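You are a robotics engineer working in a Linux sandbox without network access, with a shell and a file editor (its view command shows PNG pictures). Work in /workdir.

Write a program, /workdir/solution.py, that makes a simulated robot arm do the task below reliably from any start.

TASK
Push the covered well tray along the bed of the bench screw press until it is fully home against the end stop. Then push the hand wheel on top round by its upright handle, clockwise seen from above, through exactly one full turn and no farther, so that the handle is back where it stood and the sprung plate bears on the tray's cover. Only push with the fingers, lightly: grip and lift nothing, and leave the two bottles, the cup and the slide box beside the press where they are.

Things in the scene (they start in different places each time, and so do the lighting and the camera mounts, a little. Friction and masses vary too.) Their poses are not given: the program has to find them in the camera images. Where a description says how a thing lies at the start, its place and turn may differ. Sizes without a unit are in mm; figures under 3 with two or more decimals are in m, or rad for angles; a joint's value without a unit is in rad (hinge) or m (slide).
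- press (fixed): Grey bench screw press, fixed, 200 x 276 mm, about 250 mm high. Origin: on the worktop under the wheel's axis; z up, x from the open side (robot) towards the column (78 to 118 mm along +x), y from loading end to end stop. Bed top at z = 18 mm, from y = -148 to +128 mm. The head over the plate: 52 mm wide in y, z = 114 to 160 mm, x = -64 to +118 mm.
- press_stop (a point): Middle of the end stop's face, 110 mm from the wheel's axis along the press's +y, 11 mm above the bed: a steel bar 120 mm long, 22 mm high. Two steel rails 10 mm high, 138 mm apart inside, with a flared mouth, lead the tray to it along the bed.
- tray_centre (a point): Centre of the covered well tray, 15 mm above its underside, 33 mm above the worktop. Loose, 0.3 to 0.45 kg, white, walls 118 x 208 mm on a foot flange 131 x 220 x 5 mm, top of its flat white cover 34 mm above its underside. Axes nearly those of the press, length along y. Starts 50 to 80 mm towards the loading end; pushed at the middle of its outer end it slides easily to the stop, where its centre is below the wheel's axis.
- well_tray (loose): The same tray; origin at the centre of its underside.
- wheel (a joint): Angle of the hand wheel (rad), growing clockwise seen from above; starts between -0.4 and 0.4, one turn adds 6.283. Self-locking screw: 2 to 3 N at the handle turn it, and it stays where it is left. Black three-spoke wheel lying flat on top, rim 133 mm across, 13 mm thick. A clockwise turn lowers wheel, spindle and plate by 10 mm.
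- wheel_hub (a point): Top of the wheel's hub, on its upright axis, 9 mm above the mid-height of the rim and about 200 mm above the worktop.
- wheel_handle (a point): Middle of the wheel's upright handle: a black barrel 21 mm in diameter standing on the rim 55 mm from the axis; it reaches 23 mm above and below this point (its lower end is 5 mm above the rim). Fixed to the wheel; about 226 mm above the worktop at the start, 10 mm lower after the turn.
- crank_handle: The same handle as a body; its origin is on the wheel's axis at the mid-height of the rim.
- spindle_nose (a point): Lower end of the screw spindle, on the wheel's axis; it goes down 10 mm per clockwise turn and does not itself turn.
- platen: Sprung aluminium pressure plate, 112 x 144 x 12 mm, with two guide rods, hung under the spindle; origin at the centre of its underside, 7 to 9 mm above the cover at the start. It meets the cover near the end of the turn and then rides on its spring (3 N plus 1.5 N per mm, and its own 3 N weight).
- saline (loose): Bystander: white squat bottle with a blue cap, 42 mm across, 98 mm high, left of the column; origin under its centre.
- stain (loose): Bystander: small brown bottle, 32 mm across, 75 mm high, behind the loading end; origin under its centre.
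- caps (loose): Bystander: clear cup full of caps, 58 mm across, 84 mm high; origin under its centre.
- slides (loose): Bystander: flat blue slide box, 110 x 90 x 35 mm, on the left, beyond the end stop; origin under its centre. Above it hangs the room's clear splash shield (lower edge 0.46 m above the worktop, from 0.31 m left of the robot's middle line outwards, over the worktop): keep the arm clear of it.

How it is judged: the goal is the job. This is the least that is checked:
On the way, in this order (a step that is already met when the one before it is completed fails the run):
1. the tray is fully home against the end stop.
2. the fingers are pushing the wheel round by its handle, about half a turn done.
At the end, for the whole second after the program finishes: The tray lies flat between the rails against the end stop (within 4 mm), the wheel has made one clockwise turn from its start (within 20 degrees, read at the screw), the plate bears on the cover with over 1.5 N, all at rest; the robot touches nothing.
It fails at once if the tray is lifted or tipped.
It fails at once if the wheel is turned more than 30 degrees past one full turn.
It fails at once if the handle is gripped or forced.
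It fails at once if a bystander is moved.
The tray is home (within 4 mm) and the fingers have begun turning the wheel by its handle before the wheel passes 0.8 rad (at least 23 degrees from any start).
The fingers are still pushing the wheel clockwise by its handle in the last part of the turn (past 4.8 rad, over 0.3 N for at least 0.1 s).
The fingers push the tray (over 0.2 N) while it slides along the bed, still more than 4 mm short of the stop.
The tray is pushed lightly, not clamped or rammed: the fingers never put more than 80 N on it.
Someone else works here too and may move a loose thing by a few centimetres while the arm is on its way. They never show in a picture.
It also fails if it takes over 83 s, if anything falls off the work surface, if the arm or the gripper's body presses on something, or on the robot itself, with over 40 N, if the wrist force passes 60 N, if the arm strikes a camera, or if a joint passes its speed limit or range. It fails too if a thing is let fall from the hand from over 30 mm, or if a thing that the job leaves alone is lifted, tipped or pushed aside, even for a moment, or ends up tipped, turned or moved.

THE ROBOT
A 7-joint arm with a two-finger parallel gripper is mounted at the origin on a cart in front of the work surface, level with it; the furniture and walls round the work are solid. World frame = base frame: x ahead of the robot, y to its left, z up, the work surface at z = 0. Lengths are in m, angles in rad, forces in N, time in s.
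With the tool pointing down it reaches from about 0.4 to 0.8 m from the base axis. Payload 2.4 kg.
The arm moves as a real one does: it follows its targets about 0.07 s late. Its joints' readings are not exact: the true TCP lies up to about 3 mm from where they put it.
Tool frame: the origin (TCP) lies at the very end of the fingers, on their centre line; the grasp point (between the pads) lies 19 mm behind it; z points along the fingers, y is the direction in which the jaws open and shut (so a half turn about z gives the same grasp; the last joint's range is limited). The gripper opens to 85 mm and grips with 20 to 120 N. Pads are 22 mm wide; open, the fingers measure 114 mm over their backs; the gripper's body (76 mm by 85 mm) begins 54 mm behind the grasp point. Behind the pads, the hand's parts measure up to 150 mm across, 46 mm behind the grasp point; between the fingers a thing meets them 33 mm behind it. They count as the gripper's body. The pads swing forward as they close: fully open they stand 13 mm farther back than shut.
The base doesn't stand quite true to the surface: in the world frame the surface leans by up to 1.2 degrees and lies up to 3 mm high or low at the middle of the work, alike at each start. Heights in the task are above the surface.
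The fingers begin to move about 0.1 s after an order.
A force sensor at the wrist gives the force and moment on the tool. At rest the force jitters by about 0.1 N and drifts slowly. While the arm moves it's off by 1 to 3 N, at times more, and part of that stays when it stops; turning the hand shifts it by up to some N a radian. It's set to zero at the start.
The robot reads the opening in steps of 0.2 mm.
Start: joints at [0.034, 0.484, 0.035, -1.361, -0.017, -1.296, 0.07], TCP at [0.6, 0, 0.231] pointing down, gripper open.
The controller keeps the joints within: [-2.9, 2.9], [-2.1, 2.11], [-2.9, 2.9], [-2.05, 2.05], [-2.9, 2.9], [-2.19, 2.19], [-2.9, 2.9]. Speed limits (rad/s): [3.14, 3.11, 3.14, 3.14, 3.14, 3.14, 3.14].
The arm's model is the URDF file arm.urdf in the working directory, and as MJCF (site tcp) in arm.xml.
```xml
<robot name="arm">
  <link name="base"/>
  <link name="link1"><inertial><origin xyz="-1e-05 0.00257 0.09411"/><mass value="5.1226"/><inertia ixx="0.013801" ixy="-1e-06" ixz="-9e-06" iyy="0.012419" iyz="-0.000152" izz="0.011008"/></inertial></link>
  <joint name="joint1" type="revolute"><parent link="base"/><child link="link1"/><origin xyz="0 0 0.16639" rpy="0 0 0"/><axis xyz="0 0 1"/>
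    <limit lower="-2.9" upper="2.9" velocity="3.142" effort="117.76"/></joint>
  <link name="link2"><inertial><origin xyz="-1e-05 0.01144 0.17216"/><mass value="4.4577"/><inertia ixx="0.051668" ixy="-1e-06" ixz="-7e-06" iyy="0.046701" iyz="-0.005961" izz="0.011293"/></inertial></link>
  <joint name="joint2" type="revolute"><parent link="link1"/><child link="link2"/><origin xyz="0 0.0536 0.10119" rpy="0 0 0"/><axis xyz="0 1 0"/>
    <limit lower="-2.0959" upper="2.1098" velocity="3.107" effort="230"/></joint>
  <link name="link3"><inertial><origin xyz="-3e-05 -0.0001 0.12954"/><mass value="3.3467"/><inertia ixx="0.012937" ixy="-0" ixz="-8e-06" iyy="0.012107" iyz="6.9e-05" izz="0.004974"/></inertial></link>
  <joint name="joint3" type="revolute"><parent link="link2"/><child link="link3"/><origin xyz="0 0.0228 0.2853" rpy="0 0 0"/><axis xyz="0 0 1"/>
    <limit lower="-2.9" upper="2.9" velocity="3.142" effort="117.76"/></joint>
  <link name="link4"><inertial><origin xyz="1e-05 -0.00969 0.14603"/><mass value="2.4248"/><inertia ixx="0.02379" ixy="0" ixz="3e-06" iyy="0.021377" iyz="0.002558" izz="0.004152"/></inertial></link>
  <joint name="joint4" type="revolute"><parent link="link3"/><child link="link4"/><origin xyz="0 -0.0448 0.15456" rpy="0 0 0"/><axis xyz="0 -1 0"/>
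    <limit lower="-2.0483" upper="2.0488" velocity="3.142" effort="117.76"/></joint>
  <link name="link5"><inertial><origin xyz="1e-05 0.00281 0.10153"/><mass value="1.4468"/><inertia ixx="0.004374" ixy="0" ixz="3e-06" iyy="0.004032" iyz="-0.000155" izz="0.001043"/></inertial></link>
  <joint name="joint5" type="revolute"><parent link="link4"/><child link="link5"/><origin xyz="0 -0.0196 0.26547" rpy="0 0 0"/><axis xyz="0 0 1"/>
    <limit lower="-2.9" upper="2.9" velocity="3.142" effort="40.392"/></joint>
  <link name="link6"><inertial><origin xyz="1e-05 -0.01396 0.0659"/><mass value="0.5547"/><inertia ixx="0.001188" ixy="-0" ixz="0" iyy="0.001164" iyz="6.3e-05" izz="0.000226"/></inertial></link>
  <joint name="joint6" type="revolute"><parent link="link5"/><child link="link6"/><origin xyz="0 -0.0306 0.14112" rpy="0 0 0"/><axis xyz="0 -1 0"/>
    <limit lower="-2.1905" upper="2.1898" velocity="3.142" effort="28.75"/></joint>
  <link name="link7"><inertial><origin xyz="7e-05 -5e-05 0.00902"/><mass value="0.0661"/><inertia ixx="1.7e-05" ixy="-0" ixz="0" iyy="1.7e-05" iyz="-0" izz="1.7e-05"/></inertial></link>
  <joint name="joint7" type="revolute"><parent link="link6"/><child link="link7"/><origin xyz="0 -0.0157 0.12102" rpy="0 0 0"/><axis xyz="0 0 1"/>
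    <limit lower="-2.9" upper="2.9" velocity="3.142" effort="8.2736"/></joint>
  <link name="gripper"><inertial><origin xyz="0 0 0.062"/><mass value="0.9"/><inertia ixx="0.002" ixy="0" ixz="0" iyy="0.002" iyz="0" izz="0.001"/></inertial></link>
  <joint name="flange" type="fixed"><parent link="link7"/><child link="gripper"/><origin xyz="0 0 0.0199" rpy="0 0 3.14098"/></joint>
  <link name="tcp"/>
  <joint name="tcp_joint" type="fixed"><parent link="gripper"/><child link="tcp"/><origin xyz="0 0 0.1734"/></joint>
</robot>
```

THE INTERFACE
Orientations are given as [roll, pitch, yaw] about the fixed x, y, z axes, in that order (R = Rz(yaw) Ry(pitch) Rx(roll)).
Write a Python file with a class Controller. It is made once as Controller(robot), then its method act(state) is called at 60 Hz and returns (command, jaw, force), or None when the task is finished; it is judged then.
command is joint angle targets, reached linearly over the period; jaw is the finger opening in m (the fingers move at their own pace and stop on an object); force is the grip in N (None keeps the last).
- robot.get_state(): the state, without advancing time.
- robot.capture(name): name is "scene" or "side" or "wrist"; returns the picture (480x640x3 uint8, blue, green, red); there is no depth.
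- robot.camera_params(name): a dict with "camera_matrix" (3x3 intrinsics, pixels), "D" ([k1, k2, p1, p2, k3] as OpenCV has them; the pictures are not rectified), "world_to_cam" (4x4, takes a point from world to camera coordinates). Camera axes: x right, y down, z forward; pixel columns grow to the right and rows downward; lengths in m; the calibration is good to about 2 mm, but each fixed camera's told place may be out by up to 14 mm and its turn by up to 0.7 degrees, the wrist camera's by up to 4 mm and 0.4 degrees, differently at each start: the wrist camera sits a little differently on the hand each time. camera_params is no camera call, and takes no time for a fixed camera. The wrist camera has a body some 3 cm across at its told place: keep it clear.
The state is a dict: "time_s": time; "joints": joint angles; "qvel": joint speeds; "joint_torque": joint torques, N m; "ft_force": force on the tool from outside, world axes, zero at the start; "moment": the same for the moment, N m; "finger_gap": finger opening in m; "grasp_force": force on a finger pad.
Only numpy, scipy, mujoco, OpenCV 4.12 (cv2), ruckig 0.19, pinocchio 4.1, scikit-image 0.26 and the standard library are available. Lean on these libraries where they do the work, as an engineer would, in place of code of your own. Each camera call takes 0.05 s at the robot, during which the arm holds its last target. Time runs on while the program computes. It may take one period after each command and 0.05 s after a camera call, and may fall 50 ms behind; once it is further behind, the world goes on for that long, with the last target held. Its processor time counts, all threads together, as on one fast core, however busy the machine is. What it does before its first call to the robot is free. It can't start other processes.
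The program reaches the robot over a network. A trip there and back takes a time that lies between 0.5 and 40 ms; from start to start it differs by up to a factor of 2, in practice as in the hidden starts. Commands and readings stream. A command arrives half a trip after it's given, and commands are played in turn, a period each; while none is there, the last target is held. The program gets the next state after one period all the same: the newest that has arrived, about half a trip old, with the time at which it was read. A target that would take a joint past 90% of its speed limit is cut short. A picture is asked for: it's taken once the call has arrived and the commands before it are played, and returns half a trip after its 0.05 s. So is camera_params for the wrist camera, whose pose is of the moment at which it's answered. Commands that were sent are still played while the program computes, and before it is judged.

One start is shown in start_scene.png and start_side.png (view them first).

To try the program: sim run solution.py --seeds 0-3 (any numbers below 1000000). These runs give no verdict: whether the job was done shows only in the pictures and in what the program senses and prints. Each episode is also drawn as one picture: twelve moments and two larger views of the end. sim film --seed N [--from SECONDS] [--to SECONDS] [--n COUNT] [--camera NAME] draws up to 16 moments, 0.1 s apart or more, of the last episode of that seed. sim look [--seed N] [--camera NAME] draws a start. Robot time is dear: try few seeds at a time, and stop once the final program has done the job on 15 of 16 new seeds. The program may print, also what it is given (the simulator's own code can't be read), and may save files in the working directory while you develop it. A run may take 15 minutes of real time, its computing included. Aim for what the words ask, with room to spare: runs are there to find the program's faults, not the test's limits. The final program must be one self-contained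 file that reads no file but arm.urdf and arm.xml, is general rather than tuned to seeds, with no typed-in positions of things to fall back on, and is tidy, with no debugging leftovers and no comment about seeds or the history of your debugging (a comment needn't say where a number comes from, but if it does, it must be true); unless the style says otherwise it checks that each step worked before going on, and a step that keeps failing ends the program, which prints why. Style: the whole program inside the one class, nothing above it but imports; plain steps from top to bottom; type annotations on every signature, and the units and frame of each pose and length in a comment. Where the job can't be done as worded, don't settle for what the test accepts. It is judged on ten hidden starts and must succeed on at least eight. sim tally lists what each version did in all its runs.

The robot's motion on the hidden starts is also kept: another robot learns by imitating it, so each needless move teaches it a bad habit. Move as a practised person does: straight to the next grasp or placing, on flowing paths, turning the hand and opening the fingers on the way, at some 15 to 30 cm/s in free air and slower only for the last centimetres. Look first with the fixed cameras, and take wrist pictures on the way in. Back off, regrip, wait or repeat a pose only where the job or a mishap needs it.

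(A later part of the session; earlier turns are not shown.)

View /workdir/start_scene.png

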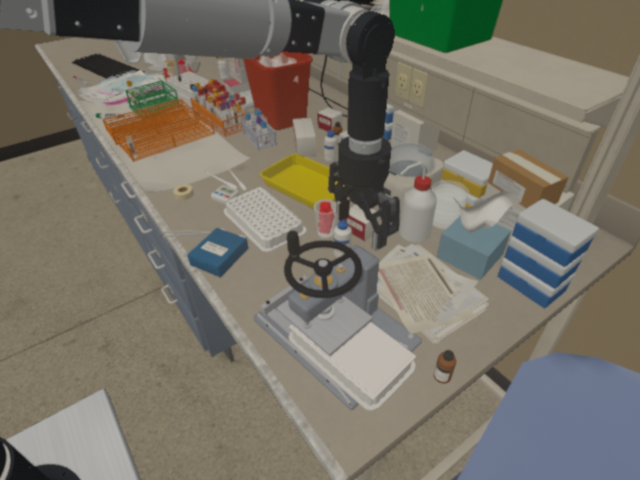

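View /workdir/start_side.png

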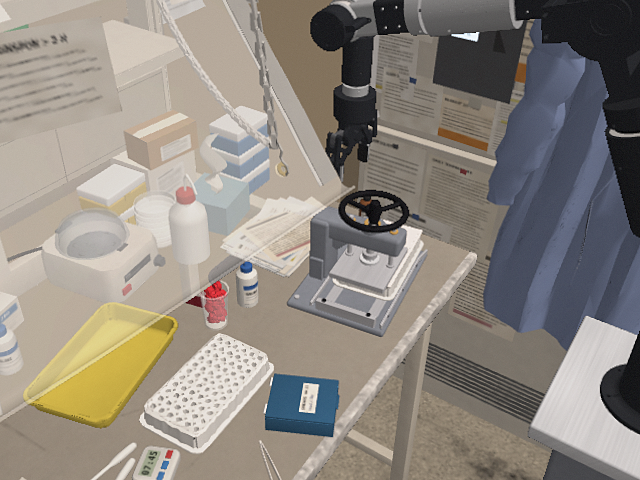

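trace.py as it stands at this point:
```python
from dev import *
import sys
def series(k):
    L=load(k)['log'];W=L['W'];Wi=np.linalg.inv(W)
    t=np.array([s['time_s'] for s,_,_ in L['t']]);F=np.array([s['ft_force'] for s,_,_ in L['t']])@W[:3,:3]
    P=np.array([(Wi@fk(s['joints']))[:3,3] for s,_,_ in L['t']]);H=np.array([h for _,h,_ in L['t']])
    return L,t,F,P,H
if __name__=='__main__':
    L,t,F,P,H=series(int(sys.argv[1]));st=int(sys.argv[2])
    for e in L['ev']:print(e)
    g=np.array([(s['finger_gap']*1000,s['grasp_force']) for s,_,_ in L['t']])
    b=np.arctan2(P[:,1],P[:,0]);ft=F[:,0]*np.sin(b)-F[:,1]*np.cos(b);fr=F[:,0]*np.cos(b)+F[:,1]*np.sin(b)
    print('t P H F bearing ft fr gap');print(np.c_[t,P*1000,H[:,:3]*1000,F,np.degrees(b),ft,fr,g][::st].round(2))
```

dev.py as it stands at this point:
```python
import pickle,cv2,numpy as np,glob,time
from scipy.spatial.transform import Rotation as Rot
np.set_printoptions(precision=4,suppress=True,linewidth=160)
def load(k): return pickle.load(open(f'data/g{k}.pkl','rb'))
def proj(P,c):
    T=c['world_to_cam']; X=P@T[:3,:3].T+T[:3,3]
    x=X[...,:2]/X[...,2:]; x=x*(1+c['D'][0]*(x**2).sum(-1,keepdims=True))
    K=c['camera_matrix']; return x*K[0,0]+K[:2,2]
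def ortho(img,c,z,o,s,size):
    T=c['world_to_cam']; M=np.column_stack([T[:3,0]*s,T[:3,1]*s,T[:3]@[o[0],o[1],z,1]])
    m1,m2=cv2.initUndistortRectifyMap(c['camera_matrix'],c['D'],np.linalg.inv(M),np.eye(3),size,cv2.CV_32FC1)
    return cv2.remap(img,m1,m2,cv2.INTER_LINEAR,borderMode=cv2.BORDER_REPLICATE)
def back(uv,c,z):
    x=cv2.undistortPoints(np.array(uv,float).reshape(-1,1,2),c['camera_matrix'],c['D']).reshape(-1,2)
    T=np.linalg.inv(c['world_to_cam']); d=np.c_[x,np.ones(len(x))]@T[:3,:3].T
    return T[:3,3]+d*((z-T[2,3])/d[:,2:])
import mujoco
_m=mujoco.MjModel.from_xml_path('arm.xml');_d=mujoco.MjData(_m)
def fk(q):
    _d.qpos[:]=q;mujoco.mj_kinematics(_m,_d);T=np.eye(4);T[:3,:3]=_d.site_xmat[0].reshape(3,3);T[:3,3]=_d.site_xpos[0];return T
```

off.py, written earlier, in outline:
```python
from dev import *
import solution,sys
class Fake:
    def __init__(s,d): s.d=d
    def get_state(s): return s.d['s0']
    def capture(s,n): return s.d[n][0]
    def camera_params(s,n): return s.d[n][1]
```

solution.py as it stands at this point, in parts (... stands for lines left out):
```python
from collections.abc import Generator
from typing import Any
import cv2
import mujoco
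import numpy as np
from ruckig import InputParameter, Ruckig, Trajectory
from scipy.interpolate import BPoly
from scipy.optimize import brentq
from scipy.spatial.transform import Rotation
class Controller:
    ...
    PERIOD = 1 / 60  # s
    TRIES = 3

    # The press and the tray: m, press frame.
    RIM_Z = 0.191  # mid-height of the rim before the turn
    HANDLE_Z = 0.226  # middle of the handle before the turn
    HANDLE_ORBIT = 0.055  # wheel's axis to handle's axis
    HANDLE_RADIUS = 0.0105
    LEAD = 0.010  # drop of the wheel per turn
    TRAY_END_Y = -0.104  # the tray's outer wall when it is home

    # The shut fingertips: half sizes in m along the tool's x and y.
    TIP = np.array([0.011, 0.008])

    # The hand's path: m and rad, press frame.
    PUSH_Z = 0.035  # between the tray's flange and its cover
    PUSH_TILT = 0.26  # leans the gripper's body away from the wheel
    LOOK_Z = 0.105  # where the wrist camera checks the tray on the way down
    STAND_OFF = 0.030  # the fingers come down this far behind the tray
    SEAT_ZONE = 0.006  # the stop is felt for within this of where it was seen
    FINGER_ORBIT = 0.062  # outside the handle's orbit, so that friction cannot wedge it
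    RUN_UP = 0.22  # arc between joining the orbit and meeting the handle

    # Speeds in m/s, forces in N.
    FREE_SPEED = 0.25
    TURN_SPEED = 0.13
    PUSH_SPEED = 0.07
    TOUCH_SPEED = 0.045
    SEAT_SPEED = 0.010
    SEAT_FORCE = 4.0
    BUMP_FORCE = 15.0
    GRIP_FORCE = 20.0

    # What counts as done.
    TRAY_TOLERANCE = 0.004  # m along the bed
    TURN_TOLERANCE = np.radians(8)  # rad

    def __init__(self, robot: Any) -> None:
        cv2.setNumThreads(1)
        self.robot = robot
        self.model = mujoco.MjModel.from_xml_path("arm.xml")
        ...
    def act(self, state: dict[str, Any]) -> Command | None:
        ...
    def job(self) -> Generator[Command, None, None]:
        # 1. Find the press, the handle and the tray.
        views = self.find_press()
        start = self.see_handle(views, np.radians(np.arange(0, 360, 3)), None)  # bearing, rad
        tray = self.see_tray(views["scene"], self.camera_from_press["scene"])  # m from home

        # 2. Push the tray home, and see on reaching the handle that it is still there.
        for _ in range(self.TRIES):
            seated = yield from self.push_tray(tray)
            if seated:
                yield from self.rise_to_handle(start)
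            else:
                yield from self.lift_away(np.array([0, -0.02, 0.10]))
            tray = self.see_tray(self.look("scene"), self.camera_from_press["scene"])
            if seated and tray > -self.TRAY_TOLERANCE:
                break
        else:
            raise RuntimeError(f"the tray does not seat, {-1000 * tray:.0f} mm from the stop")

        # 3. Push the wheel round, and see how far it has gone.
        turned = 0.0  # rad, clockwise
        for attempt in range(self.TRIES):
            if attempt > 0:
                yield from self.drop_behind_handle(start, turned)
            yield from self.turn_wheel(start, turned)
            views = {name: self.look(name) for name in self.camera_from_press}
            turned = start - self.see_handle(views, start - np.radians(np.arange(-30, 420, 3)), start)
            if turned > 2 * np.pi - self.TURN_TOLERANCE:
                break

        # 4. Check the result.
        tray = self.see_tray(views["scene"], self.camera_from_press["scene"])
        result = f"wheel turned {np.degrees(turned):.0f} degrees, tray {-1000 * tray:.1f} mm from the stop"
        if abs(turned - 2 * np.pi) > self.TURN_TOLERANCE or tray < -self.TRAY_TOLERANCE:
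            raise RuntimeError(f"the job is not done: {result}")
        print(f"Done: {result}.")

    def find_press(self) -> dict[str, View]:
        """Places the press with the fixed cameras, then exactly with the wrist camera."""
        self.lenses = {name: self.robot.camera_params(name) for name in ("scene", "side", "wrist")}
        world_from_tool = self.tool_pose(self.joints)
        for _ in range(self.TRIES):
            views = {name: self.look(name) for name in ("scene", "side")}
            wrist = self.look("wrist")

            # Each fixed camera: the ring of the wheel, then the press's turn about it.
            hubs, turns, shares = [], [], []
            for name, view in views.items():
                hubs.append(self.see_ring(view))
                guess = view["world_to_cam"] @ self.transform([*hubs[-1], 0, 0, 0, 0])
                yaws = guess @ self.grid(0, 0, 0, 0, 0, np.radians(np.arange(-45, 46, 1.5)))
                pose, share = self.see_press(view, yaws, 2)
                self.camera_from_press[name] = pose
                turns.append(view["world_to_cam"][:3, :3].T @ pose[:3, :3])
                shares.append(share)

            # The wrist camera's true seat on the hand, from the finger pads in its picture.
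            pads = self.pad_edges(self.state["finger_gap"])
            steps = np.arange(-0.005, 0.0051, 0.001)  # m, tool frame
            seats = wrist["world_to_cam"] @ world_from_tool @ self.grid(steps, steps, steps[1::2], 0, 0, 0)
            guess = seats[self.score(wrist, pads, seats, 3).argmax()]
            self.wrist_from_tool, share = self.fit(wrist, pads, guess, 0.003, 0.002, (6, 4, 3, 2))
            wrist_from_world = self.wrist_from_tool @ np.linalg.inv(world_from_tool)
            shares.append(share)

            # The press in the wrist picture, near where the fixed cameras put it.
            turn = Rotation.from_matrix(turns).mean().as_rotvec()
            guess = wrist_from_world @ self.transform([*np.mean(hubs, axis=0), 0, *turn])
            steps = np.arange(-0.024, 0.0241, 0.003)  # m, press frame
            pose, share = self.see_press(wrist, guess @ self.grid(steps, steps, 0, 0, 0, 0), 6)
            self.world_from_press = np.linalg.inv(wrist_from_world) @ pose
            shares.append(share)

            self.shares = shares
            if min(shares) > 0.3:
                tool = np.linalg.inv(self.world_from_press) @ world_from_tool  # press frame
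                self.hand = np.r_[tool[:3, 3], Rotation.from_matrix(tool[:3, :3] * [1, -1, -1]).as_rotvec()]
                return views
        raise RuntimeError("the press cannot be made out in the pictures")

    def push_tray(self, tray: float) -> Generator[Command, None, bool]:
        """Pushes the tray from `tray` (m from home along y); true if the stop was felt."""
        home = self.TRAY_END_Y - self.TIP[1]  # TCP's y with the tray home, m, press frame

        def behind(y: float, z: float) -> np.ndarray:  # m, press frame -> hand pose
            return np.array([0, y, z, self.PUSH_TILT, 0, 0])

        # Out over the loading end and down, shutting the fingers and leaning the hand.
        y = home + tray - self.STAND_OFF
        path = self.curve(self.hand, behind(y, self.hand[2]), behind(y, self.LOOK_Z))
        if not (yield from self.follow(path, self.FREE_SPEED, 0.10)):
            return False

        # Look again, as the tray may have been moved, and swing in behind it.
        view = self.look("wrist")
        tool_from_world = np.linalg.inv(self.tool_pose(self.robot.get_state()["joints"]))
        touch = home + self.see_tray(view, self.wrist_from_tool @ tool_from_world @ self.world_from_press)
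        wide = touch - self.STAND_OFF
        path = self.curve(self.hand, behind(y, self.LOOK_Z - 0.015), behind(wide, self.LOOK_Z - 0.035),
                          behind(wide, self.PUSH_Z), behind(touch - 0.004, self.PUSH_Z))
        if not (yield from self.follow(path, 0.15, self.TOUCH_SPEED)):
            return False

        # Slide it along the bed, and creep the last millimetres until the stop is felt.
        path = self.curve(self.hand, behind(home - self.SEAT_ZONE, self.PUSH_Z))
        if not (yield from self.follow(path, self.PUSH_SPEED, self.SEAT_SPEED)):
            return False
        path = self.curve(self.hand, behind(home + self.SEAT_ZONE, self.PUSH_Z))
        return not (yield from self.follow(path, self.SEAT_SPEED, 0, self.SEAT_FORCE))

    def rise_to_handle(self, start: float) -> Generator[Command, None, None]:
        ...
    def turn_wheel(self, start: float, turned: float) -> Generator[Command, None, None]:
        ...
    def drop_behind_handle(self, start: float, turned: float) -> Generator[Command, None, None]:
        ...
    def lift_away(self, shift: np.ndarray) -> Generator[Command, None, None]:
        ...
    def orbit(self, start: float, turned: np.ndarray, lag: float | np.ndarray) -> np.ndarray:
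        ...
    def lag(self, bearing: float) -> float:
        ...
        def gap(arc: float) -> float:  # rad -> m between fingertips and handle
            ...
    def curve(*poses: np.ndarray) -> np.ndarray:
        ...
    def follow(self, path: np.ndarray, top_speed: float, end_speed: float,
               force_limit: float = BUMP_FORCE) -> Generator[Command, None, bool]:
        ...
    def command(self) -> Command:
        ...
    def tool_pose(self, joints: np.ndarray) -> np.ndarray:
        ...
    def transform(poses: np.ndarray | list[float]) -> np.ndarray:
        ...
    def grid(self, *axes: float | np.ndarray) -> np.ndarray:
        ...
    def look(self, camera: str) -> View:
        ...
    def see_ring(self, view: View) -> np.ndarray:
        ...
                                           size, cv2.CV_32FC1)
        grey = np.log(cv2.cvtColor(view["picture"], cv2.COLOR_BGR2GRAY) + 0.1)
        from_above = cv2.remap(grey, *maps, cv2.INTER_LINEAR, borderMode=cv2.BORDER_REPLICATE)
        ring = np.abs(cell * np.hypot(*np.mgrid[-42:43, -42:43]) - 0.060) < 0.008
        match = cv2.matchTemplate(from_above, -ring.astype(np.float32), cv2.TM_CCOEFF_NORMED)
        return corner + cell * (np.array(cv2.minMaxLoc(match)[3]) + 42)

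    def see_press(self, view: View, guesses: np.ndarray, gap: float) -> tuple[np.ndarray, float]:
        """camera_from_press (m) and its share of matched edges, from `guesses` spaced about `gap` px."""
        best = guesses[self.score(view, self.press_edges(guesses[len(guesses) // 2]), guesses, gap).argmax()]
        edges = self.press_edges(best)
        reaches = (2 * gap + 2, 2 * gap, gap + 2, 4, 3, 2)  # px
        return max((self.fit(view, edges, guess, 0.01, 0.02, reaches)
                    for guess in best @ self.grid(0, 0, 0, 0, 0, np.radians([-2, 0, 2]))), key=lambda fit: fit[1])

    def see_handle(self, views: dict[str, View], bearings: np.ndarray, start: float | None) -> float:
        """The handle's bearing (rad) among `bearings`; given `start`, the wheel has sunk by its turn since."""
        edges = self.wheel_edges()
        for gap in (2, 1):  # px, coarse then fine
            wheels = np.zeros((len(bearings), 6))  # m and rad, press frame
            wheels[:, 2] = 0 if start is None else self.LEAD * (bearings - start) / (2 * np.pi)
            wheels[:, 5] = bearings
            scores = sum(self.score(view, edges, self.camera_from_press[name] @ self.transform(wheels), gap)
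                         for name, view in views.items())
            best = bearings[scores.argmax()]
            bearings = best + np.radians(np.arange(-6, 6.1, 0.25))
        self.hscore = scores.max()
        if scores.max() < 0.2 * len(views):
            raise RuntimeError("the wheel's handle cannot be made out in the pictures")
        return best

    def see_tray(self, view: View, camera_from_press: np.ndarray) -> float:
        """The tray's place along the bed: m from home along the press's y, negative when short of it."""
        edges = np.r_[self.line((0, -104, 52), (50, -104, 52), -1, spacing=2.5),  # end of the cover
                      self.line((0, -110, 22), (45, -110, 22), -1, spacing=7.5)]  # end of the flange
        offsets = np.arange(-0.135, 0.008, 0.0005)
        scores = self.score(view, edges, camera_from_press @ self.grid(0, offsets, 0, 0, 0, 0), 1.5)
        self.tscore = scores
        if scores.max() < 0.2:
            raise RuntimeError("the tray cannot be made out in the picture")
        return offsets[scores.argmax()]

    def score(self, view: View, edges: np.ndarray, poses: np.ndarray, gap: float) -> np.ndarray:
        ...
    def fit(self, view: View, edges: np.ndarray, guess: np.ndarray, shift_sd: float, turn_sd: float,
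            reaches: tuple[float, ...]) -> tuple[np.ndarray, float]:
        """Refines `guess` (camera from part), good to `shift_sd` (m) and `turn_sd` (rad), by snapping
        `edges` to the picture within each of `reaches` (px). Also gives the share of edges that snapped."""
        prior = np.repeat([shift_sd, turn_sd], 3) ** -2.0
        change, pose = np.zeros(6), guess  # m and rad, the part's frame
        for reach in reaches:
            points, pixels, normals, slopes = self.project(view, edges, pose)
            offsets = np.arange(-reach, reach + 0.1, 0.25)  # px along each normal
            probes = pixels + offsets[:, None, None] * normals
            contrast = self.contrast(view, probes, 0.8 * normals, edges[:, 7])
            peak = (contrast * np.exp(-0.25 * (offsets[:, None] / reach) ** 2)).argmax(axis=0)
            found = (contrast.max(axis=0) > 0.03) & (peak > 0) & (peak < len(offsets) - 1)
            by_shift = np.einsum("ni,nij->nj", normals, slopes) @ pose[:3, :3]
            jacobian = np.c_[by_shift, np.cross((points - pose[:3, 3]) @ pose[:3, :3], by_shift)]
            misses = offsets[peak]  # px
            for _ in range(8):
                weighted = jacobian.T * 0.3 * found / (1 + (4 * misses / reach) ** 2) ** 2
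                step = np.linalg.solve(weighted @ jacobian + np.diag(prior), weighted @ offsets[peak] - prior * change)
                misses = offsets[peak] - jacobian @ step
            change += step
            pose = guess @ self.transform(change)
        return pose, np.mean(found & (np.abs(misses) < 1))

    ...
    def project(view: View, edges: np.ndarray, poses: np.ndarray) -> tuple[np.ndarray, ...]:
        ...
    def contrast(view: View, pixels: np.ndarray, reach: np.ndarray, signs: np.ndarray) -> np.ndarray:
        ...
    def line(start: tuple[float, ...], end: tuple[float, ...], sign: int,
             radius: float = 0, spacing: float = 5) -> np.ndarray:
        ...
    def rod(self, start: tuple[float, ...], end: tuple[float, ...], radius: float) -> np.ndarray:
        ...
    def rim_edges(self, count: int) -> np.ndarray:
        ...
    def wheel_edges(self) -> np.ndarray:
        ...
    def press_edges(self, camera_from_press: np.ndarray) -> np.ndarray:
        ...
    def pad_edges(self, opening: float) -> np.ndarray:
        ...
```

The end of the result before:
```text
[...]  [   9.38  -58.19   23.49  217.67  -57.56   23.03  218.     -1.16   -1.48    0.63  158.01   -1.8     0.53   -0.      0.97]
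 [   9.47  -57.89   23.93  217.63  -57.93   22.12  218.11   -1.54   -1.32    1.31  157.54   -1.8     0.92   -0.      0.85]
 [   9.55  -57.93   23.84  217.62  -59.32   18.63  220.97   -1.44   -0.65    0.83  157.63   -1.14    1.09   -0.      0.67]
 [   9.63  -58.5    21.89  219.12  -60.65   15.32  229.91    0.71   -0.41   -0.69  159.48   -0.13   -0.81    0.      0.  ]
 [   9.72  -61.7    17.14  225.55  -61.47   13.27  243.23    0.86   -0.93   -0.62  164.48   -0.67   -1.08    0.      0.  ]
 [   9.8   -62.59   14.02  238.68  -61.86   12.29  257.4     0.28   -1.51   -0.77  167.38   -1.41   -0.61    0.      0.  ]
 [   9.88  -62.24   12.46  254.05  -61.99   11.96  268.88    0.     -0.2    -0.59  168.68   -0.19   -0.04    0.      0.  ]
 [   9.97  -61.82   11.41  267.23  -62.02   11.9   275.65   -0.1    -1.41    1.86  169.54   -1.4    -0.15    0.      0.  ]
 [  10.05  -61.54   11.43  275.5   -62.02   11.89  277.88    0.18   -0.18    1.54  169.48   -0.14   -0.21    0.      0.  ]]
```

```bash
cd /workdir; cat > summ.py <<'E'
from trace import *
import sys
for k in range(int(sys.argv[1]),len(glob.glob('data/g*'))):
    L,t,F,P,H=series(k);g=np.array([s['grasp_force'] for s,_,_ in L['t']])
    tr=[round(e[2]*1000,1) for e in L['ev'] if e[0]=='tray'];hs=[np.degrees(e[2]) for e in L['ev'] if e[0]=='handle']
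    fo=[e for e in L['ev'] if e[0]=='follow']
    low=P[:,2]<.045;wh=(P[:,2]>.2)&(t>fo[4][1]) if len(fo)>4 else low
    i0=np.argmax(low&(g>.1));seat=low&(g>1.5)&(P[:,1]>-.122);i1=np.argmax(seat)
    free=(g==0)&~low&~wh
    cr=(t>fo[2][1]-.02)&(t<t[i1]-.1)
    j=np.argmax(wh&(g>.1))
    print(k,'tray',tr,'touch %.1f seat %.1f trav %.1f'%(P[i0,1]*1e3,P[i1,1]*1e3,(P[i1,1]-P[i0,1])*1e3),'h0 %.1f turn %.1f'%(hs[0],hs[0]-hs[-1]),'lag0 %.1f'%((np.degrees(np.arctan2(P[j,1],P[j,0]))-hs[0])%360),
      'F seat %.1f wheel %.1f free %.1f creepnoise %.1f'%(*[np.linalg.norm(F[m],axis=1).max() for m in(low,wh,free)],np.linalg.norm(F[cr]-F[cr][0],axis=1).max() if cr.any() else -1),'g %.1f %.1f'%(np.median(g[low&(g>.1)]),g[wh].max()),''.join('TF'[not e[2]] for e in fo),'T %.1f'%t[-1],(L['W'][:3,3]*1000).round(1))
E
mv trace.py trc.py; sed -i 's/from trace/from trc/' summ.py; sim run logged.py --seeds 10-15 | grep -v printed; python summ.py 6
```

```text
seed 10: ran (11.8 s, 0.28 s of it while the program computed)
  peaks (forces smoothed over 0.04 s; joint_speed as a share of its limit): {'wrist_N': 8.03, 'joint_speed': 0.25}
    Done: wheel turned 358 degrees, tray 1.0 mm from the stop.
    log 7
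seed 11: ran (11.82 s, 0.33 s of it while the program computed)
  peaks (forces smoothed over 0.04 s; joint_speed as a share of its limit): {'wrist_N': 6.51, 'joint_speed': 0.25}
    Done: wheel turned 359 degrees, tray -0.0 mm from the stop.
    log 10
seed 12: ran (11.57 s, 0.28 s of it while the program computed)
  peaks (forces smoothed over 0.04 s; joint_speed as a share of its limit): {'wrist_N': 6.96, 'joint_speed': 0.26}
    Done: wheel turned 357 degrees, tray 1.0 mm from the stop.
    log 8
seed 13: ran (11.72 s, 0.24 s of it while the program computed)
  peaks (forces smoothed over 0.04 s; joint_speed as a share of its limit): {'wrist_N': 6.72, 'joint_speed': 0.25}
    Done: wheel turned 359 degrees, tray 0.5 mm from the stop.
    log 9
seed 14: ran (11.4 s, 0.12 s of it while the program computed)
  peaks (forces smoothed over 0.04 s; joint_speed as a share of its limit): {'wrist_N': 5.43, 'joint_speed': 0.25}
    Done: wheel turned 358 degrees, tray 0.5 mm from the stop.
    log 11
seed 15: ran (11.47 s, 0.12 s of it while the program computed)
  peaks (forces smoothed over 0.04 s; joint_speed as a share of its limit): {'wrist_N': 6.92, 'joint_speed': 0.25}
    Done: wheel turned 358 degrees, tray 1.0 mm from the stop.
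    log 12
seed 10 drawn, picture: /workdir/pics/film_13_10.png
seed 11 drawn, picture: /workdir/pics/film_13_11.png
seed 12 drawn, picture: /workdir/pics/film_13_12.png
seed 13 drawn, picture: /workdir/pics/film_13_13.png
seed 14 drawn, picture: /workdir/pics/film_13_14.png
seed 15 drawn, picture: /workdir/pics/film_13_15.png
6 run
6 tray [np.float64(-59.5), np.float64(-60.5), np.float64(-1.0), np.float64(-1.0)] touch -172.6 seat -113.6 trav 58.9 h0 135.5 turn 359.2 lag0 21.3 F seat 6.1 wheel 5.3 free 3.0 creepnoise 2.1 g 0.5 1.8 TTTFTTTT T 10.1 [513.    5.9  -1.9]
7 tray [np.float64(-76.5), np.float64(-77.0), np.float64(-1.0), np.float64(-1.0)] touch -190.2 seat -114.2 trav 76.0 h0 135.0 turn 358.2 lag0 19.9 F seat 8.3 wheel 5.2 free 3.0 creepnoise 1.3 g 0.3 1.9 TTTFTTTT T 10.3 [528.3  47.3  -0.7]
8 tray [np.float64(-73.0), np.float64(-74.0), np.float64(-1.0), np.float64(-1.0)] touch -186.7 seat -114.3 trav 72.4 h0 114.2 turn 356.8 lag0 17.4 F seat 7.1 wheel 5.5 free 2.8 creepnoise 1.9 g 0.5 2.0 TTTFTTTT T 10.1 [511.6 130.3  -2.8]
9 tray [np.float64(-80.0), np.float64(-80.5), np.float64(-0.5), np.float64(-0.5)] touch -192.9 seat -113.1 trav 79.8 h0 110.5 turn 359.0 lag0 19.1 F seat 7.6 wheel 6.5 free 3.1 creepnoise 1.9 g 0.4 2.0 TTTFTTTT T 10.3 [527.4  99.2  -2.5]
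10 tray [np.float64(-52.0), np.float64(-53.0), np.float64(0.0), np.float64(0.0)] touch -164.7 seat -112.7 trav 52.0 h0 111.2 turn 359.2 lag0 20.0 F seat 7.9 wheel 6.3 free 3.7 creepnoise 2.0 g 0.5 1.9 TTTFTTTT T 10.4 [511.8 -14.8  -2.2]
11 tray [np.float64(-63.5), np.float64(-65.5), np.float64(-0.5), np.float64(-0.5)] touch -177.9 seat -114.7 trav 63.1 h0 133.5 turn 358.5 lag0 20.0 F seat 5.6 wheel 5.6 free 3.6 creepnoise 2.0 g 0.3 2.1 TTTFTTTT T 9.9 [551.8  26.8  -1.3]
12 tray [np.float64(-76.0), np.float64(-77.5), np.float64(-1.0), np.float64(-1.0)] touch -189.5 seat -114.5 trav 75.1 h0 133.0 turn 358.2 lag0 20.4 F seat 7.3 wheel 5.5 free 3.3 creepnoise 1.7 g 0.4 1.8 TTTFTTTT T 10.0 [540.2  81.2  -1.2]
```

```bash
cd /workdir; python off.py; python - <<'E'
from dev import *
rows=[]
for k in range(6,13):
    L=load(k)['log'];S=[p[1] for p in L['pics'] if p[0]=='scene'];Wr=[p[1] for p in L['pics'] if p[0]=='wrist']
    a,b=S[0][130:450,150:510],S[-1][130:450,150:510]
    rows.append(np.hstack([a,b,cv2.absdiff(a,b)*2,cv2.resize(Wr[0],(427,320)),cv2.resize(Wr[1],(427,320))]))
cv2.imwrite('pics/b.png',np.vstack(rows[1:]))
E
```

View /workdir/pics/b.png

```text
0 [ 0.5221  0.0751 -0.0006] [0.42 0.83 8.48] [0.93 0.91 0.88 0.61] cam [ 3.2 -0.7  1.3] [-0.01 -0.    0.01] h 146.7 [148.2 146.5] 0.79 tray -64.0 0.81 -62.5 0.89 0.47
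1 [ 0.5351  0.0883 -0.0016] [0.14 0.82 8.35] [0.95 0.91 0.88 0.55] cam [2.7 3.3 0.3] [-0.01  0.    0.01] h 128.7 [129.5 128. ] 0.7 tray -67.0 0.68 -68.0 0.82 0.42
2 [ 0.513   0.006  -0.0018] [-0.13  0.87 -4.74] [0.95 0.96 0.81 0.73] cam [4.  0.3 0.2] [0. 0. 0.] h 135.5 [135.8 135.2] 0.63 tray -59.5 0.88 -58.5 0.74 0.44
3 [ 0.4994  0.0767 -0.0008] [0.33 0.98 1.9 ] [0.96 0.93 0.86 0.55] cam [0.8 0.5 1.9] [-0.01  0.   -0.  ] h 121.2 [121.2 121.3] 0.68 tray -66.5 0.84 -66.5 0.59 0.54
4 [ 0.5322  0.0221 -0.0023] [ 0.02  0.92 -6.49] [0.96 0.95 0.87 0.68] cam [ 0.4  0.6 -2.5] [-0. -0. -0.] h 114.8 [114.8 115.2] 0.58 tray -69.0 0.89 -68.0 0.73 0.4
5 [ 0.5319  0.0735 -0.0023] [-0.02  0.8  -0.02] [0.96 0.95 0.85 0.64] cam [-1.8 -0.2 -0.7] [ 0. -0.  0.] h 135.5 [135.5 135. ] 0.71 tray -71.0 0.9 -70.5 0.87 0.43
6 [ 0.513   0.0059 -0.0019] [-0.16  0.86 -4.86] [0.95 0.97 0.81 0.72] cam [4.  0.3 0.3] [ 0.  0. -0.] h 135.5 [135.8 135.2] 0.63 tray -59.5 0.88 -58.0 0.74 0.37
7 [ 0.5283  0.0473 -0.0007] [ 0.13  0.94 -5.43] [0.95 0.94 0.87 0.59] cam [ 3.4  3.1 -1.8] [-0.01 -0.    0.01] h 135.0 [134.8 135. ] 0.64 tray -76.5 0.72 -74.0 0.73 0.39
8 [ 0.5116  0.1303 -0.0028] [-0.02  0.74 -5.04] [0.95 0.94 0.83 0.49] cam [-0.2  0.9  2.9] [-0.01  0.   -0.  ] h 114.2 [113.8 114.2] 0.79 tray -73.0 0.91 -74.0 0.84 0.34
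9 [ 0.5274  0.0992 -0.0025] [-0.12  0.64  1.52] [0.95 0.96 0.86 0.65] cam [ 1.3 -1.2  2. ] [ 0.01 -0.01 -0.  ] h 110.5 [110.5 110.5] 0.76 tray -80.0 0.84 -79.0 0.96 0.38
10 [ 0.5118 -0.0148 -0.0022] [-0.33  0.82 -7.67] [0.94 0.94 0.81 0.62] cam [ 4.2 -0.2 -1.3] [ 0.01  0.01 -0.01] h 111.2 [111.2 111.8] 0.72 tray -52.0 0.82 -51.5 0.74 0.43
11 [ 0.5518  0.0268 -0.0013] [0.11 0.69 6.91] [0.89 0.9  0.85 0.63] cam [ 2.8 -0.3  0.7] [-0.01 -0.    0.  ] h 133.5 [133.5 133.5] 0.55 tray -63.5 0.78 -62.0 0.72 0.36
12 [ 0.5402  0.0812 -0.0012] [ 0.14  1.16 -7.36] [0.95 0.93 0.86 0.65] cam [0.4 4.2 2.6] [ 0.    0.01 -0.01] h 133.0 [133.8 132.8] 0.7 tray -76.0 0.87 -75.0 0.67 0.37
```

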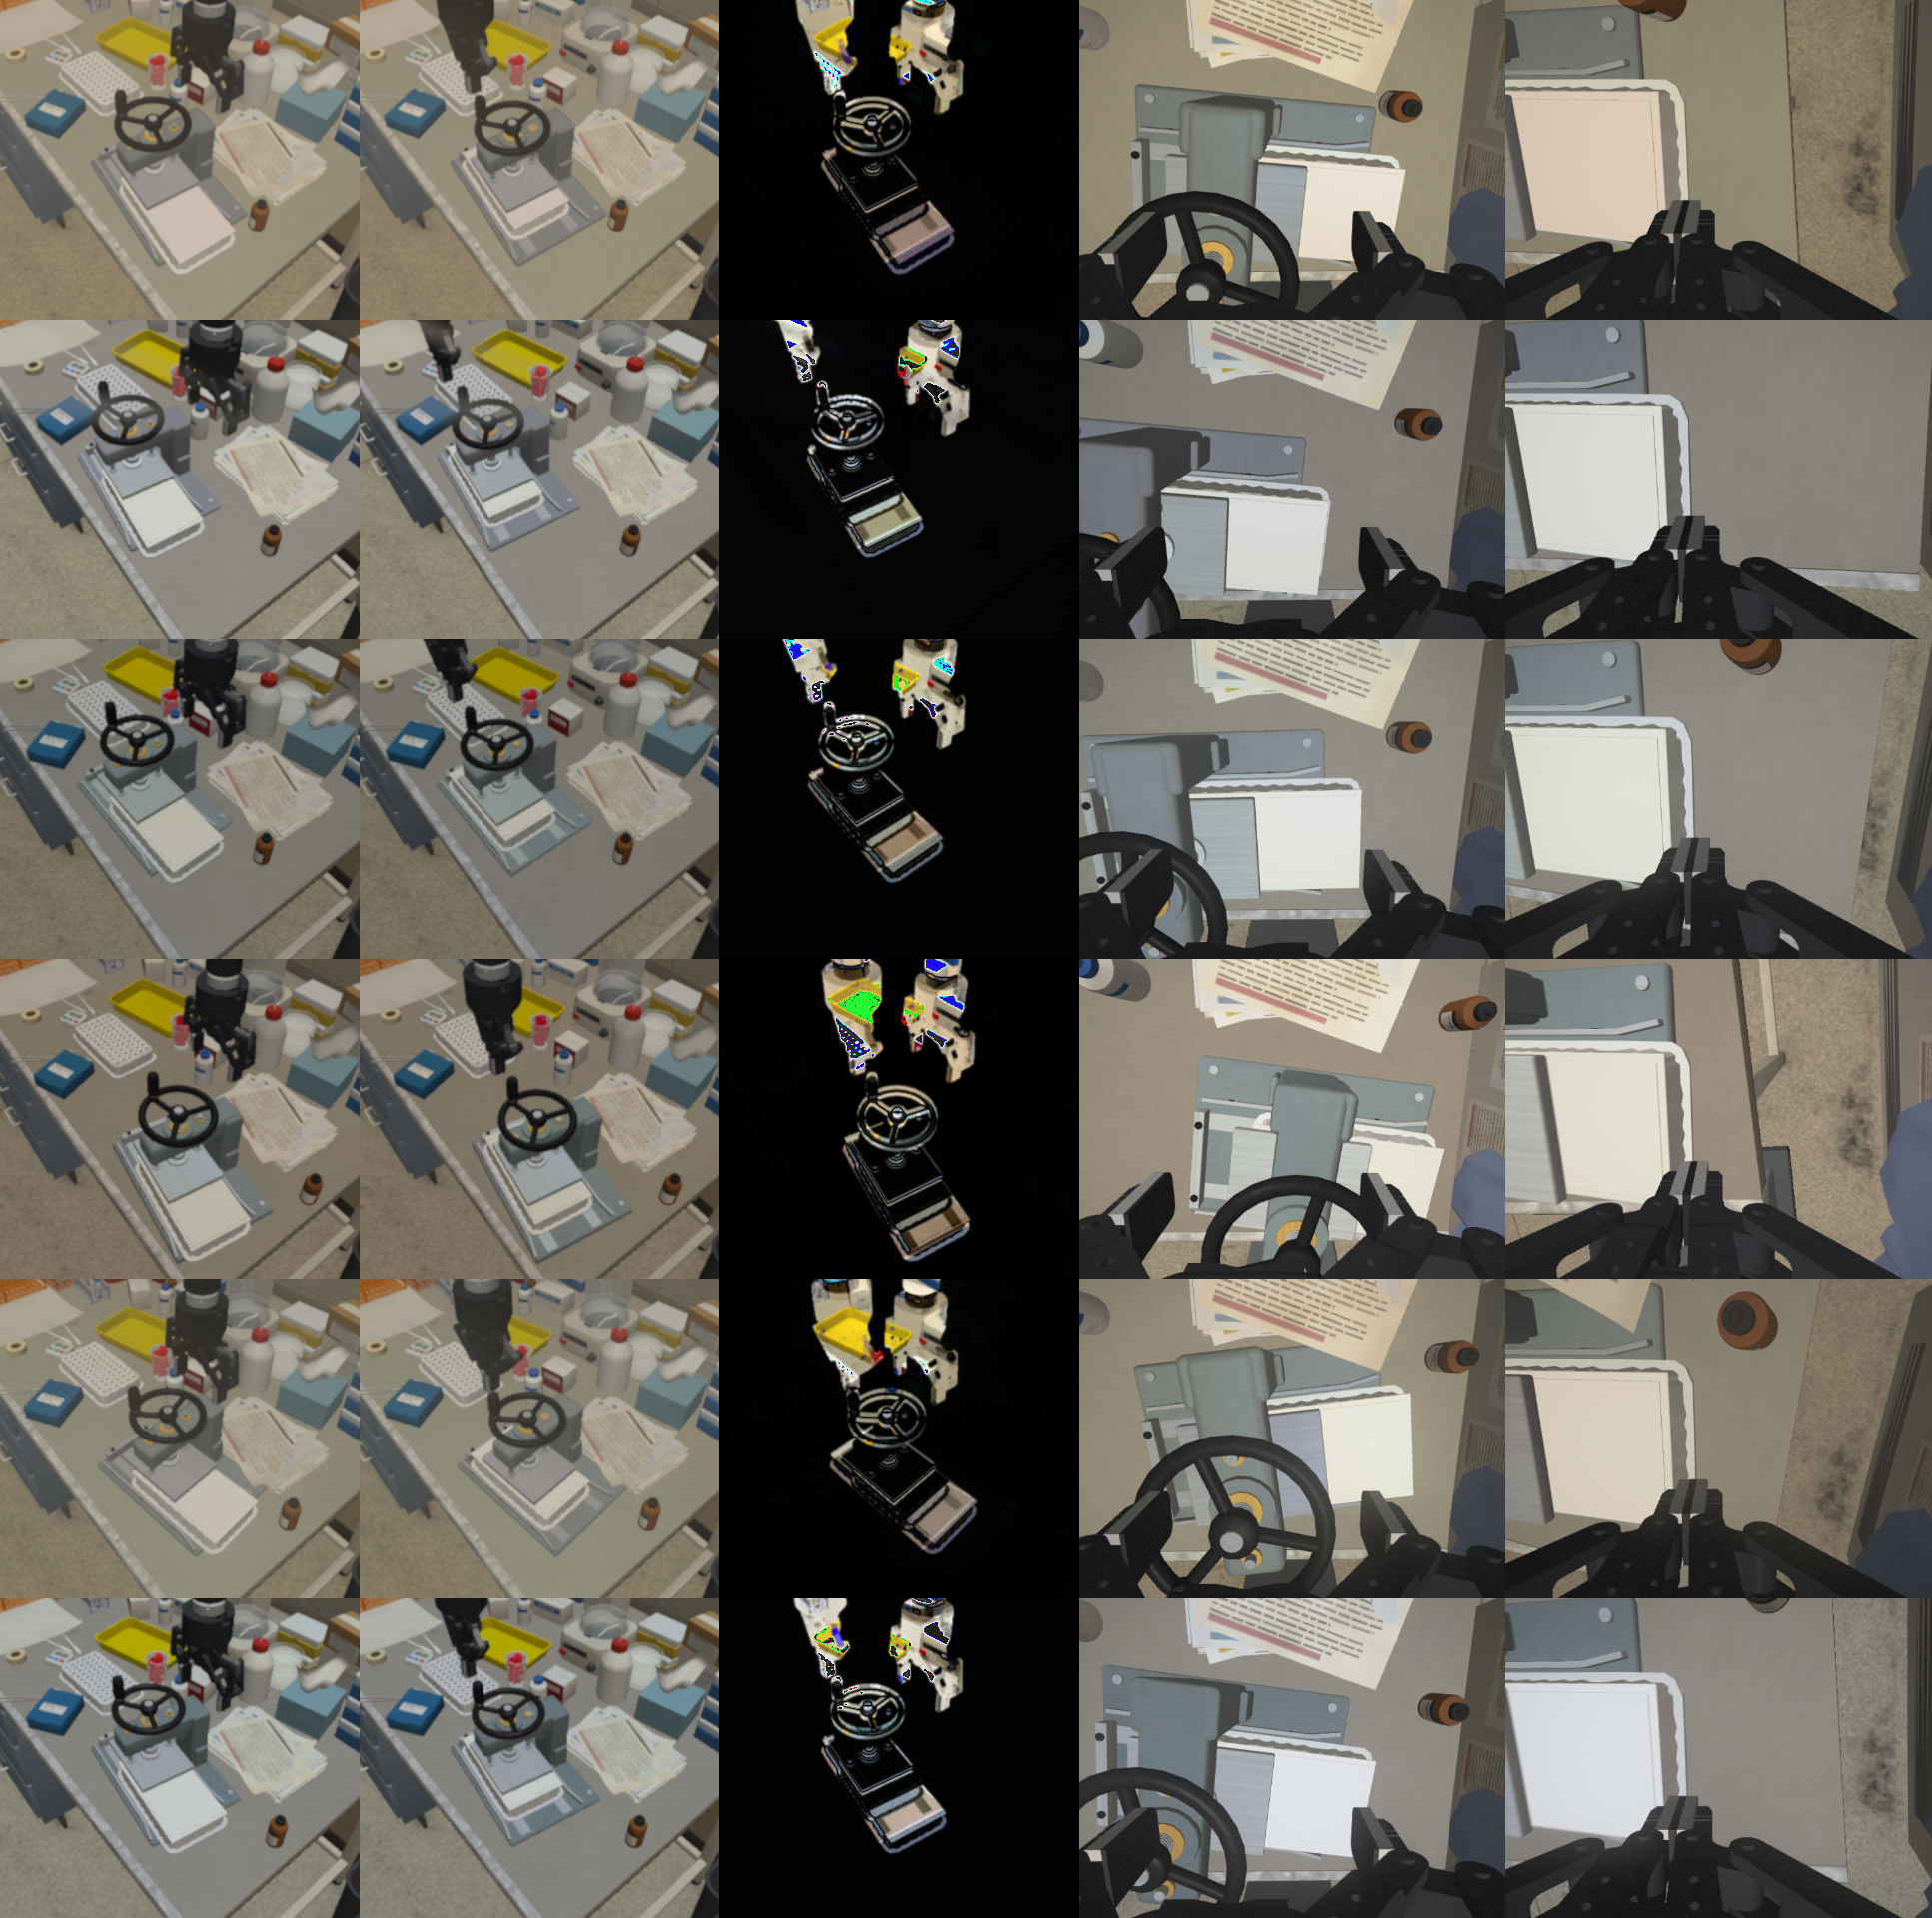

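```bash
cd /workdir; python - <<'E'
s=open('solution.py').read()
def rep(a,b):
    global s
    assert s.count(a)==1,a
    s=s.replace(a,b)
rep('''    TRAY_END_Y = -0.104  # the tray's outer wall when it is home

    # The shut fingertips: half sizes in m along the tool's x and y.
    TIP = np.array([0.011, 0.008])
''','''    HOME_Y = -0.114  # the TCP when the leaning fingers hold the tray against the stop

    # The shut fingertips: half sizes in m along the tool's x and y.
    TIP = np.array([0.0103, 0.0073])
''')
rep("SEAT_FORCE = 4.0","SEAT_FORCE = 4.5")
rep("TRAY_TOLERANCE = 0.004","TRAY_TOLERANCE = 0.003")
rep('''            seated = yield from self.push_tray(tray)
            if seated:
                yield from self.rise_to_handle(start)
            else:
                yield from self.lift_away(np.array([0, -0.02, 0.10]))
            tray = self.see_tray(self.look("scene"), self.camera_from_press["scene"])
            if seated and tray > -self.TRAY_TOLERANCE:
                break
        else:
            raise RuntimeError(f"the tray does not seat, {-1000 * tray:.0f} mm from the stop")
''','''            if not (yield from self.push_tray(tray)):
                yield from self.lift_away(np.array([0, -0.02, 0.10]))  # m, press frame
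                continue
            yield from self.rise_to_handle(start)
            tray = self.see_tray(self.look("scene"), self.camera_from_press["scene"])
            if tray > -self.TRAY_TOLERANCE:
                break
        else:
            raise RuntimeError("the tray does not seat against the end stop")
''')
rep('''            turned = start - self.see_handle(views, start - np.radians(np.arange(-30, 420, 3)), start)
''','''            bearings = start - np.radians(np.arange(-30, 420, 3))  # rad, press frame
            turned = start - self.see_handle(views, bearings, start)
''')
rep('''tray {-1000 * tray:.1f} mm from''','''tray {1000 * abs(tray):.1f} mm from''')
rep("            self.shares = shares\n","")
rep("        self.hscore = scores.max()\n","")
rep("        self.tscore = scores\n","")
rep("np.arange(-0.024, 0.0241, 0.003)","np.arange(-0.033, 0.0331, 0.003)")
rep('''        home = self.TRAY_END_Y - self.TIP[1]  # TCP's y with the tray home, m, press frame

''','')
rep("y = home + tray - self.STAND_OFF\n","y = self.HOME_Y + tray - self.STAND_OFF  # m, press frame\n")
rep('''        touch = home + self.see_tray(view, self.wrist_from_tool @ tool_from_world @ self.world_from_press)
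        wide = touch - self.STAND_OFF
''','''        tray = self.see_tray(view, self.wrist_from_tool @ tool_from_world @ self.world_from_press)
        touch = self.HOME_Y + min(tray, -2 * self.SEAT_ZONE)  # the TCP's y, m, press frame
        wide = touch - self.STAND_OFF
''')
rep("behind(home - self.SEAT_ZONE","behind(self.HOME_Y - self.SEAT_ZONE")
rep("behind(home + self.SEAT_ZONE","behind(self.HOME_Y + self.SEAT_ZONE")
rep('''        edges = np.r_[self.line((0, -104, 52), (50, -104, 52), -1, spacing=2.5),  # end of the cover
                      self.line((0, -110, 22), (45, -110, 22), -1, spacing=7.5)]  # end of the flange
        offsets = np.arange(-0.135, 0.008, 0.0005)
''','''        # The outer ends of cover and flange at home (mm, press frame), on the half the fingers leave in view.
        edges = np.r_[self.line((0, -104.7, 52), (50, -104.7, 52), -1, spacing=2.5),
                      self.line((0, -110.5, 22), (45, -110.5, 22), -1, spacing=3)]
        offsets = np.arange(-0.135, 0.008, 0.0005)  # m along y
''')
rep('''            found = (contrast.max(axis=0) > 0.03) & (peak > 0) & (peak < len(offsets) - 1)
''','''            inside = np.all((pixels > 0) & (pixels < view["picture"].shape[1::-1]), axis=1)
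            found = inside & (contrast.max(axis=0) > 0.03) & (peak > 0) & (peak < len(offsets) - 1)
''')
rep("return pose, np.mean(found & (np.abs(misses) < 1))","return pose, np.sum(found & (np.abs(misses) < 1)) / max(1, inside.sum())")
rep('''self.fit(view, edges, guess, 0.01, 0.02, reaches)''','''self.fit(view, edges, guess, shift_sd, 0.015, reaches)''')
rep('''gap: float) -> tuple[np.ndarray, float]:
        """camera_from_press (m) and its share of matched edges, from `guesses` spaced about `gap` px."""''','''gap: float,
                  shift_sd: float) -> tuple[np.ndarray, float]:
        """camera_from_press (m) and its share of matched edges. `guesses` lie about `gap` px apart,
        and the best of them is good to `shift_sd` (m)."""''')
rep("self.see_press(view, yaws, 2)","self.see_press(view, yaws, 2, 0.01)")
rep("0, 0, 0, 0), 6)","0, 0, 0, 0), 6, 0.003)")
open('solution.py','w').write(s)
E
cat > stress.py <<'E'
from off import *
import copy
class C(solution.Controller):
    def fit(s,*a):
        r=super().fit(*a);s.fits.append(r[1]);return r
    def score(s,*a):
        r=super().score(*a);s.sc=r;return r
def run(d):
    c=C(Fake(d));c.fits=[];v=c.find_press();return c,v
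def second(sc,n):
    k=sc.argmax();m=np.abs(np.arange(len(sc))-k)>n;return '%.2f/%.2f'%(sc[k],sc[m].max())
rng=np.random.default_rng(0)
for k in range(int(sys.argv[1]),len(glob.glob('data/g*'))):
    d=load(k);c,v=run(d);hub=lambda c:(c.world_from_press@[0,0,.2,1])[:3]*1000;h0=hub(c)
    S=c.sc.reshape(23,23);i=np.unravel_index(S.argmax(),S.shape);far=np.abs(np.mgrid[:23,:23]-np.array(i)[:,None,None]).max(0)>2
    out=[k,h0.round(1),'share %.2f pad %.2f'%(max(c.fits[-3:]),c.fits[-4]),'grid',(np.array(i)-11)*3,'%.2f/%.2f'%(S.max(),S[far].max())]
    # wrong lock
    wv=c.look('wrist');wp=c.wrist_from_tool@np.linalg.inv(c.tool_pose(c.joints))@c.world_from_press
    out.append('wrong %.2f'%max(c.see_press(wv,wp@c.grid(a,b,0,0,0,0),6,.003)[1] for a,b in((.015,0),(-.015,0),(0,.015),(0,-.015))))
    e=[]
    for t in range(6):
        p={n:(d[n][0].copy(),copy.deepcopy(d[n][1])) for n in('scene','side','wrist')};p['s0']=d['s0']
        for n in('scene','side'):
            u=rng.normal(size=6);u[:3]*=.008/np.linalg.norm(u[:3]);u[3:]*=np.radians(.4)/np.linalg.norm(u[3:]);p[n][1]['world_to_cam']=c.transform(u)@p[n][1]['world_to_cam']
        for n in('scene','side','wrist'):
            im=p[n][0]*rng.uniform(.6,1.2)+rng.normal(0,3,(480,640,3));p[n]=(np.clip(cv2.GaussianBlur(im,(0,0),rng.uniform(.1,.9)),0,255).astype(np.uint8),p[n][1])
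        try: e.append(np.linalg.norm(hub(run(p)[0])-h0))
        except RuntimeError: e.append(-1)
    out+=['pert',np.round(e,1)]
    c.see_tray(v['scene'],c.camera_from_press['scene']);out+=['tray',second(c.sc,10)]
    if 'log' in d:
        L=d['log'];im=[p for p in L['pics'] if p[0]=='scene'][-1][1];c.robot=Fake({'scene':(im,)});y=c.see_tray(c.look('scene'),c.camera_from_press['scene']);out+=['%.1f'%(y*1e3),second(c.sc,10)]
        p=[p for p in L['pics'] if p[0]=='wrist'][1];c.robot=Fake({'wrist':(p[1],)});c.see_tray(c.look('wrist'),c.wrist_from_tool@np.linalg.inv(c.tool_pose(p[2]['joints']))@c.world_from_press);out+=[second(c.sc,10)]
    print(*out)
E
python stress.py 0
```

```text
0 [525.1  73.9 199.5] share 0.76 pad 0.88 grid [  3 -15] 0.40/0.23 wrong 0.38 pert [0.3 0.1 1.4 0.1 0.5 1.8] tray 0.80/0.39
1 [538.2  87.8 199.1] share 0.78 pad 0.88 grid [-3  3] 0.45/0.31 wrong 0.35 pert [0.4 0.7 0.5 0.1 0.5 0.2] tray 0.71/0.33
2 [516.    6.3 198.3] share 0.86 pad 0.81 grid [  0 -15] 0.57/0.34 wrong 0.41 pert [1.3 0.3 0.3 0.  0.  1.3] tray 0.87/0.41
3 [502.8  75.6 199.1] share 0.71 pad 0.86 grid [-3  6] 0.43/0.30 wrong 0.42 pert [0.4 0.5 0.2 0.4 0.3 0.6] tray 0.83/0.40
4 [535.5  21.8 197.8] share 0.75 pad 0.87 grid [ 6 -9] 0.48/0.29 wrong 0.34 pert [0.1 0.3 0.  0.3 0.  0.3] tray 0.87/0.41
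5 [534.7  73.5 198. ] share 0.73 pad 0.85 grid [ 0 -3] 0.51/0.30 wrong 0.38 pert [0.2 0.2 0.2 0.2 0.3 0.2] tray 0.88/0.41
6 [516.1   6.3 198.4] share 0.86 pad 0.81 grid [  0 -15] 0.57/0.33 wrong 0.42 pert [0.  0.1 0.1 0.1 0.  0. ] tray 0.87/0.42 -0.5 0.85/0.42 0.99/0.57
7 [531.5  46.7 199.3] share 0.68 pad 0.87 grid [ -3 -21] 0.52/0.31 wrong 0.35 pert [0.1 0.  0.  0.1 0.1 0.1] tray 0.73/0.36 -0.5 0.75/0.37 0.95/0.55
8 [514.9 129.6 198.6] share 0.85 pad 0.83 grid [-3 -3] 0.36/0.24 wrong 0.54 pert [0.6 0.6 0.3 0.3 0.7 0.2] tray 0.88/0.42 -0.5 0.86/0.37 0.99/0.56
9 [529.7  99.6 197.7] share 0.87 pad 0.86 grid [ 0 -3] 0.41/0.26 wrong 0.52 pert [0.2 0.1 0.3 0.8 0.3 0.2] tray 0.83/0.39 0.0 0.79/0.29 0.98/0.55
10 [514.8 -13.9 198.1] share 0.74 pad 0.81 grid [-6  3] 0.54/0.36 wrong 0.44 pert [-1.   0.3  0.1 -1.   0.8  0.1] tray 0.82/0.43 0.5 0.78/0.37 0.98/0.56
11 [554.3  26.5 198.8] share 0.65 pad 0.85 grid [-6 -9] 0.54/0.42 wrong 0.30 pert [0.  0.1 0.  0.2 0.1 0. ] tray 0.77/0.37 0.0 0.80/0.31 0.95/0.54
12 [544.3  80.4 199.1] share 0.81 pad 0.86 grid [ 3 -3] 0.49/0.31 wrong 0.38 pert [0.1 0.2 0.2 0.3 0.2 0.6] tray 0.85/0.39 -0.5 0.84/0.37 0.95/0.55
```

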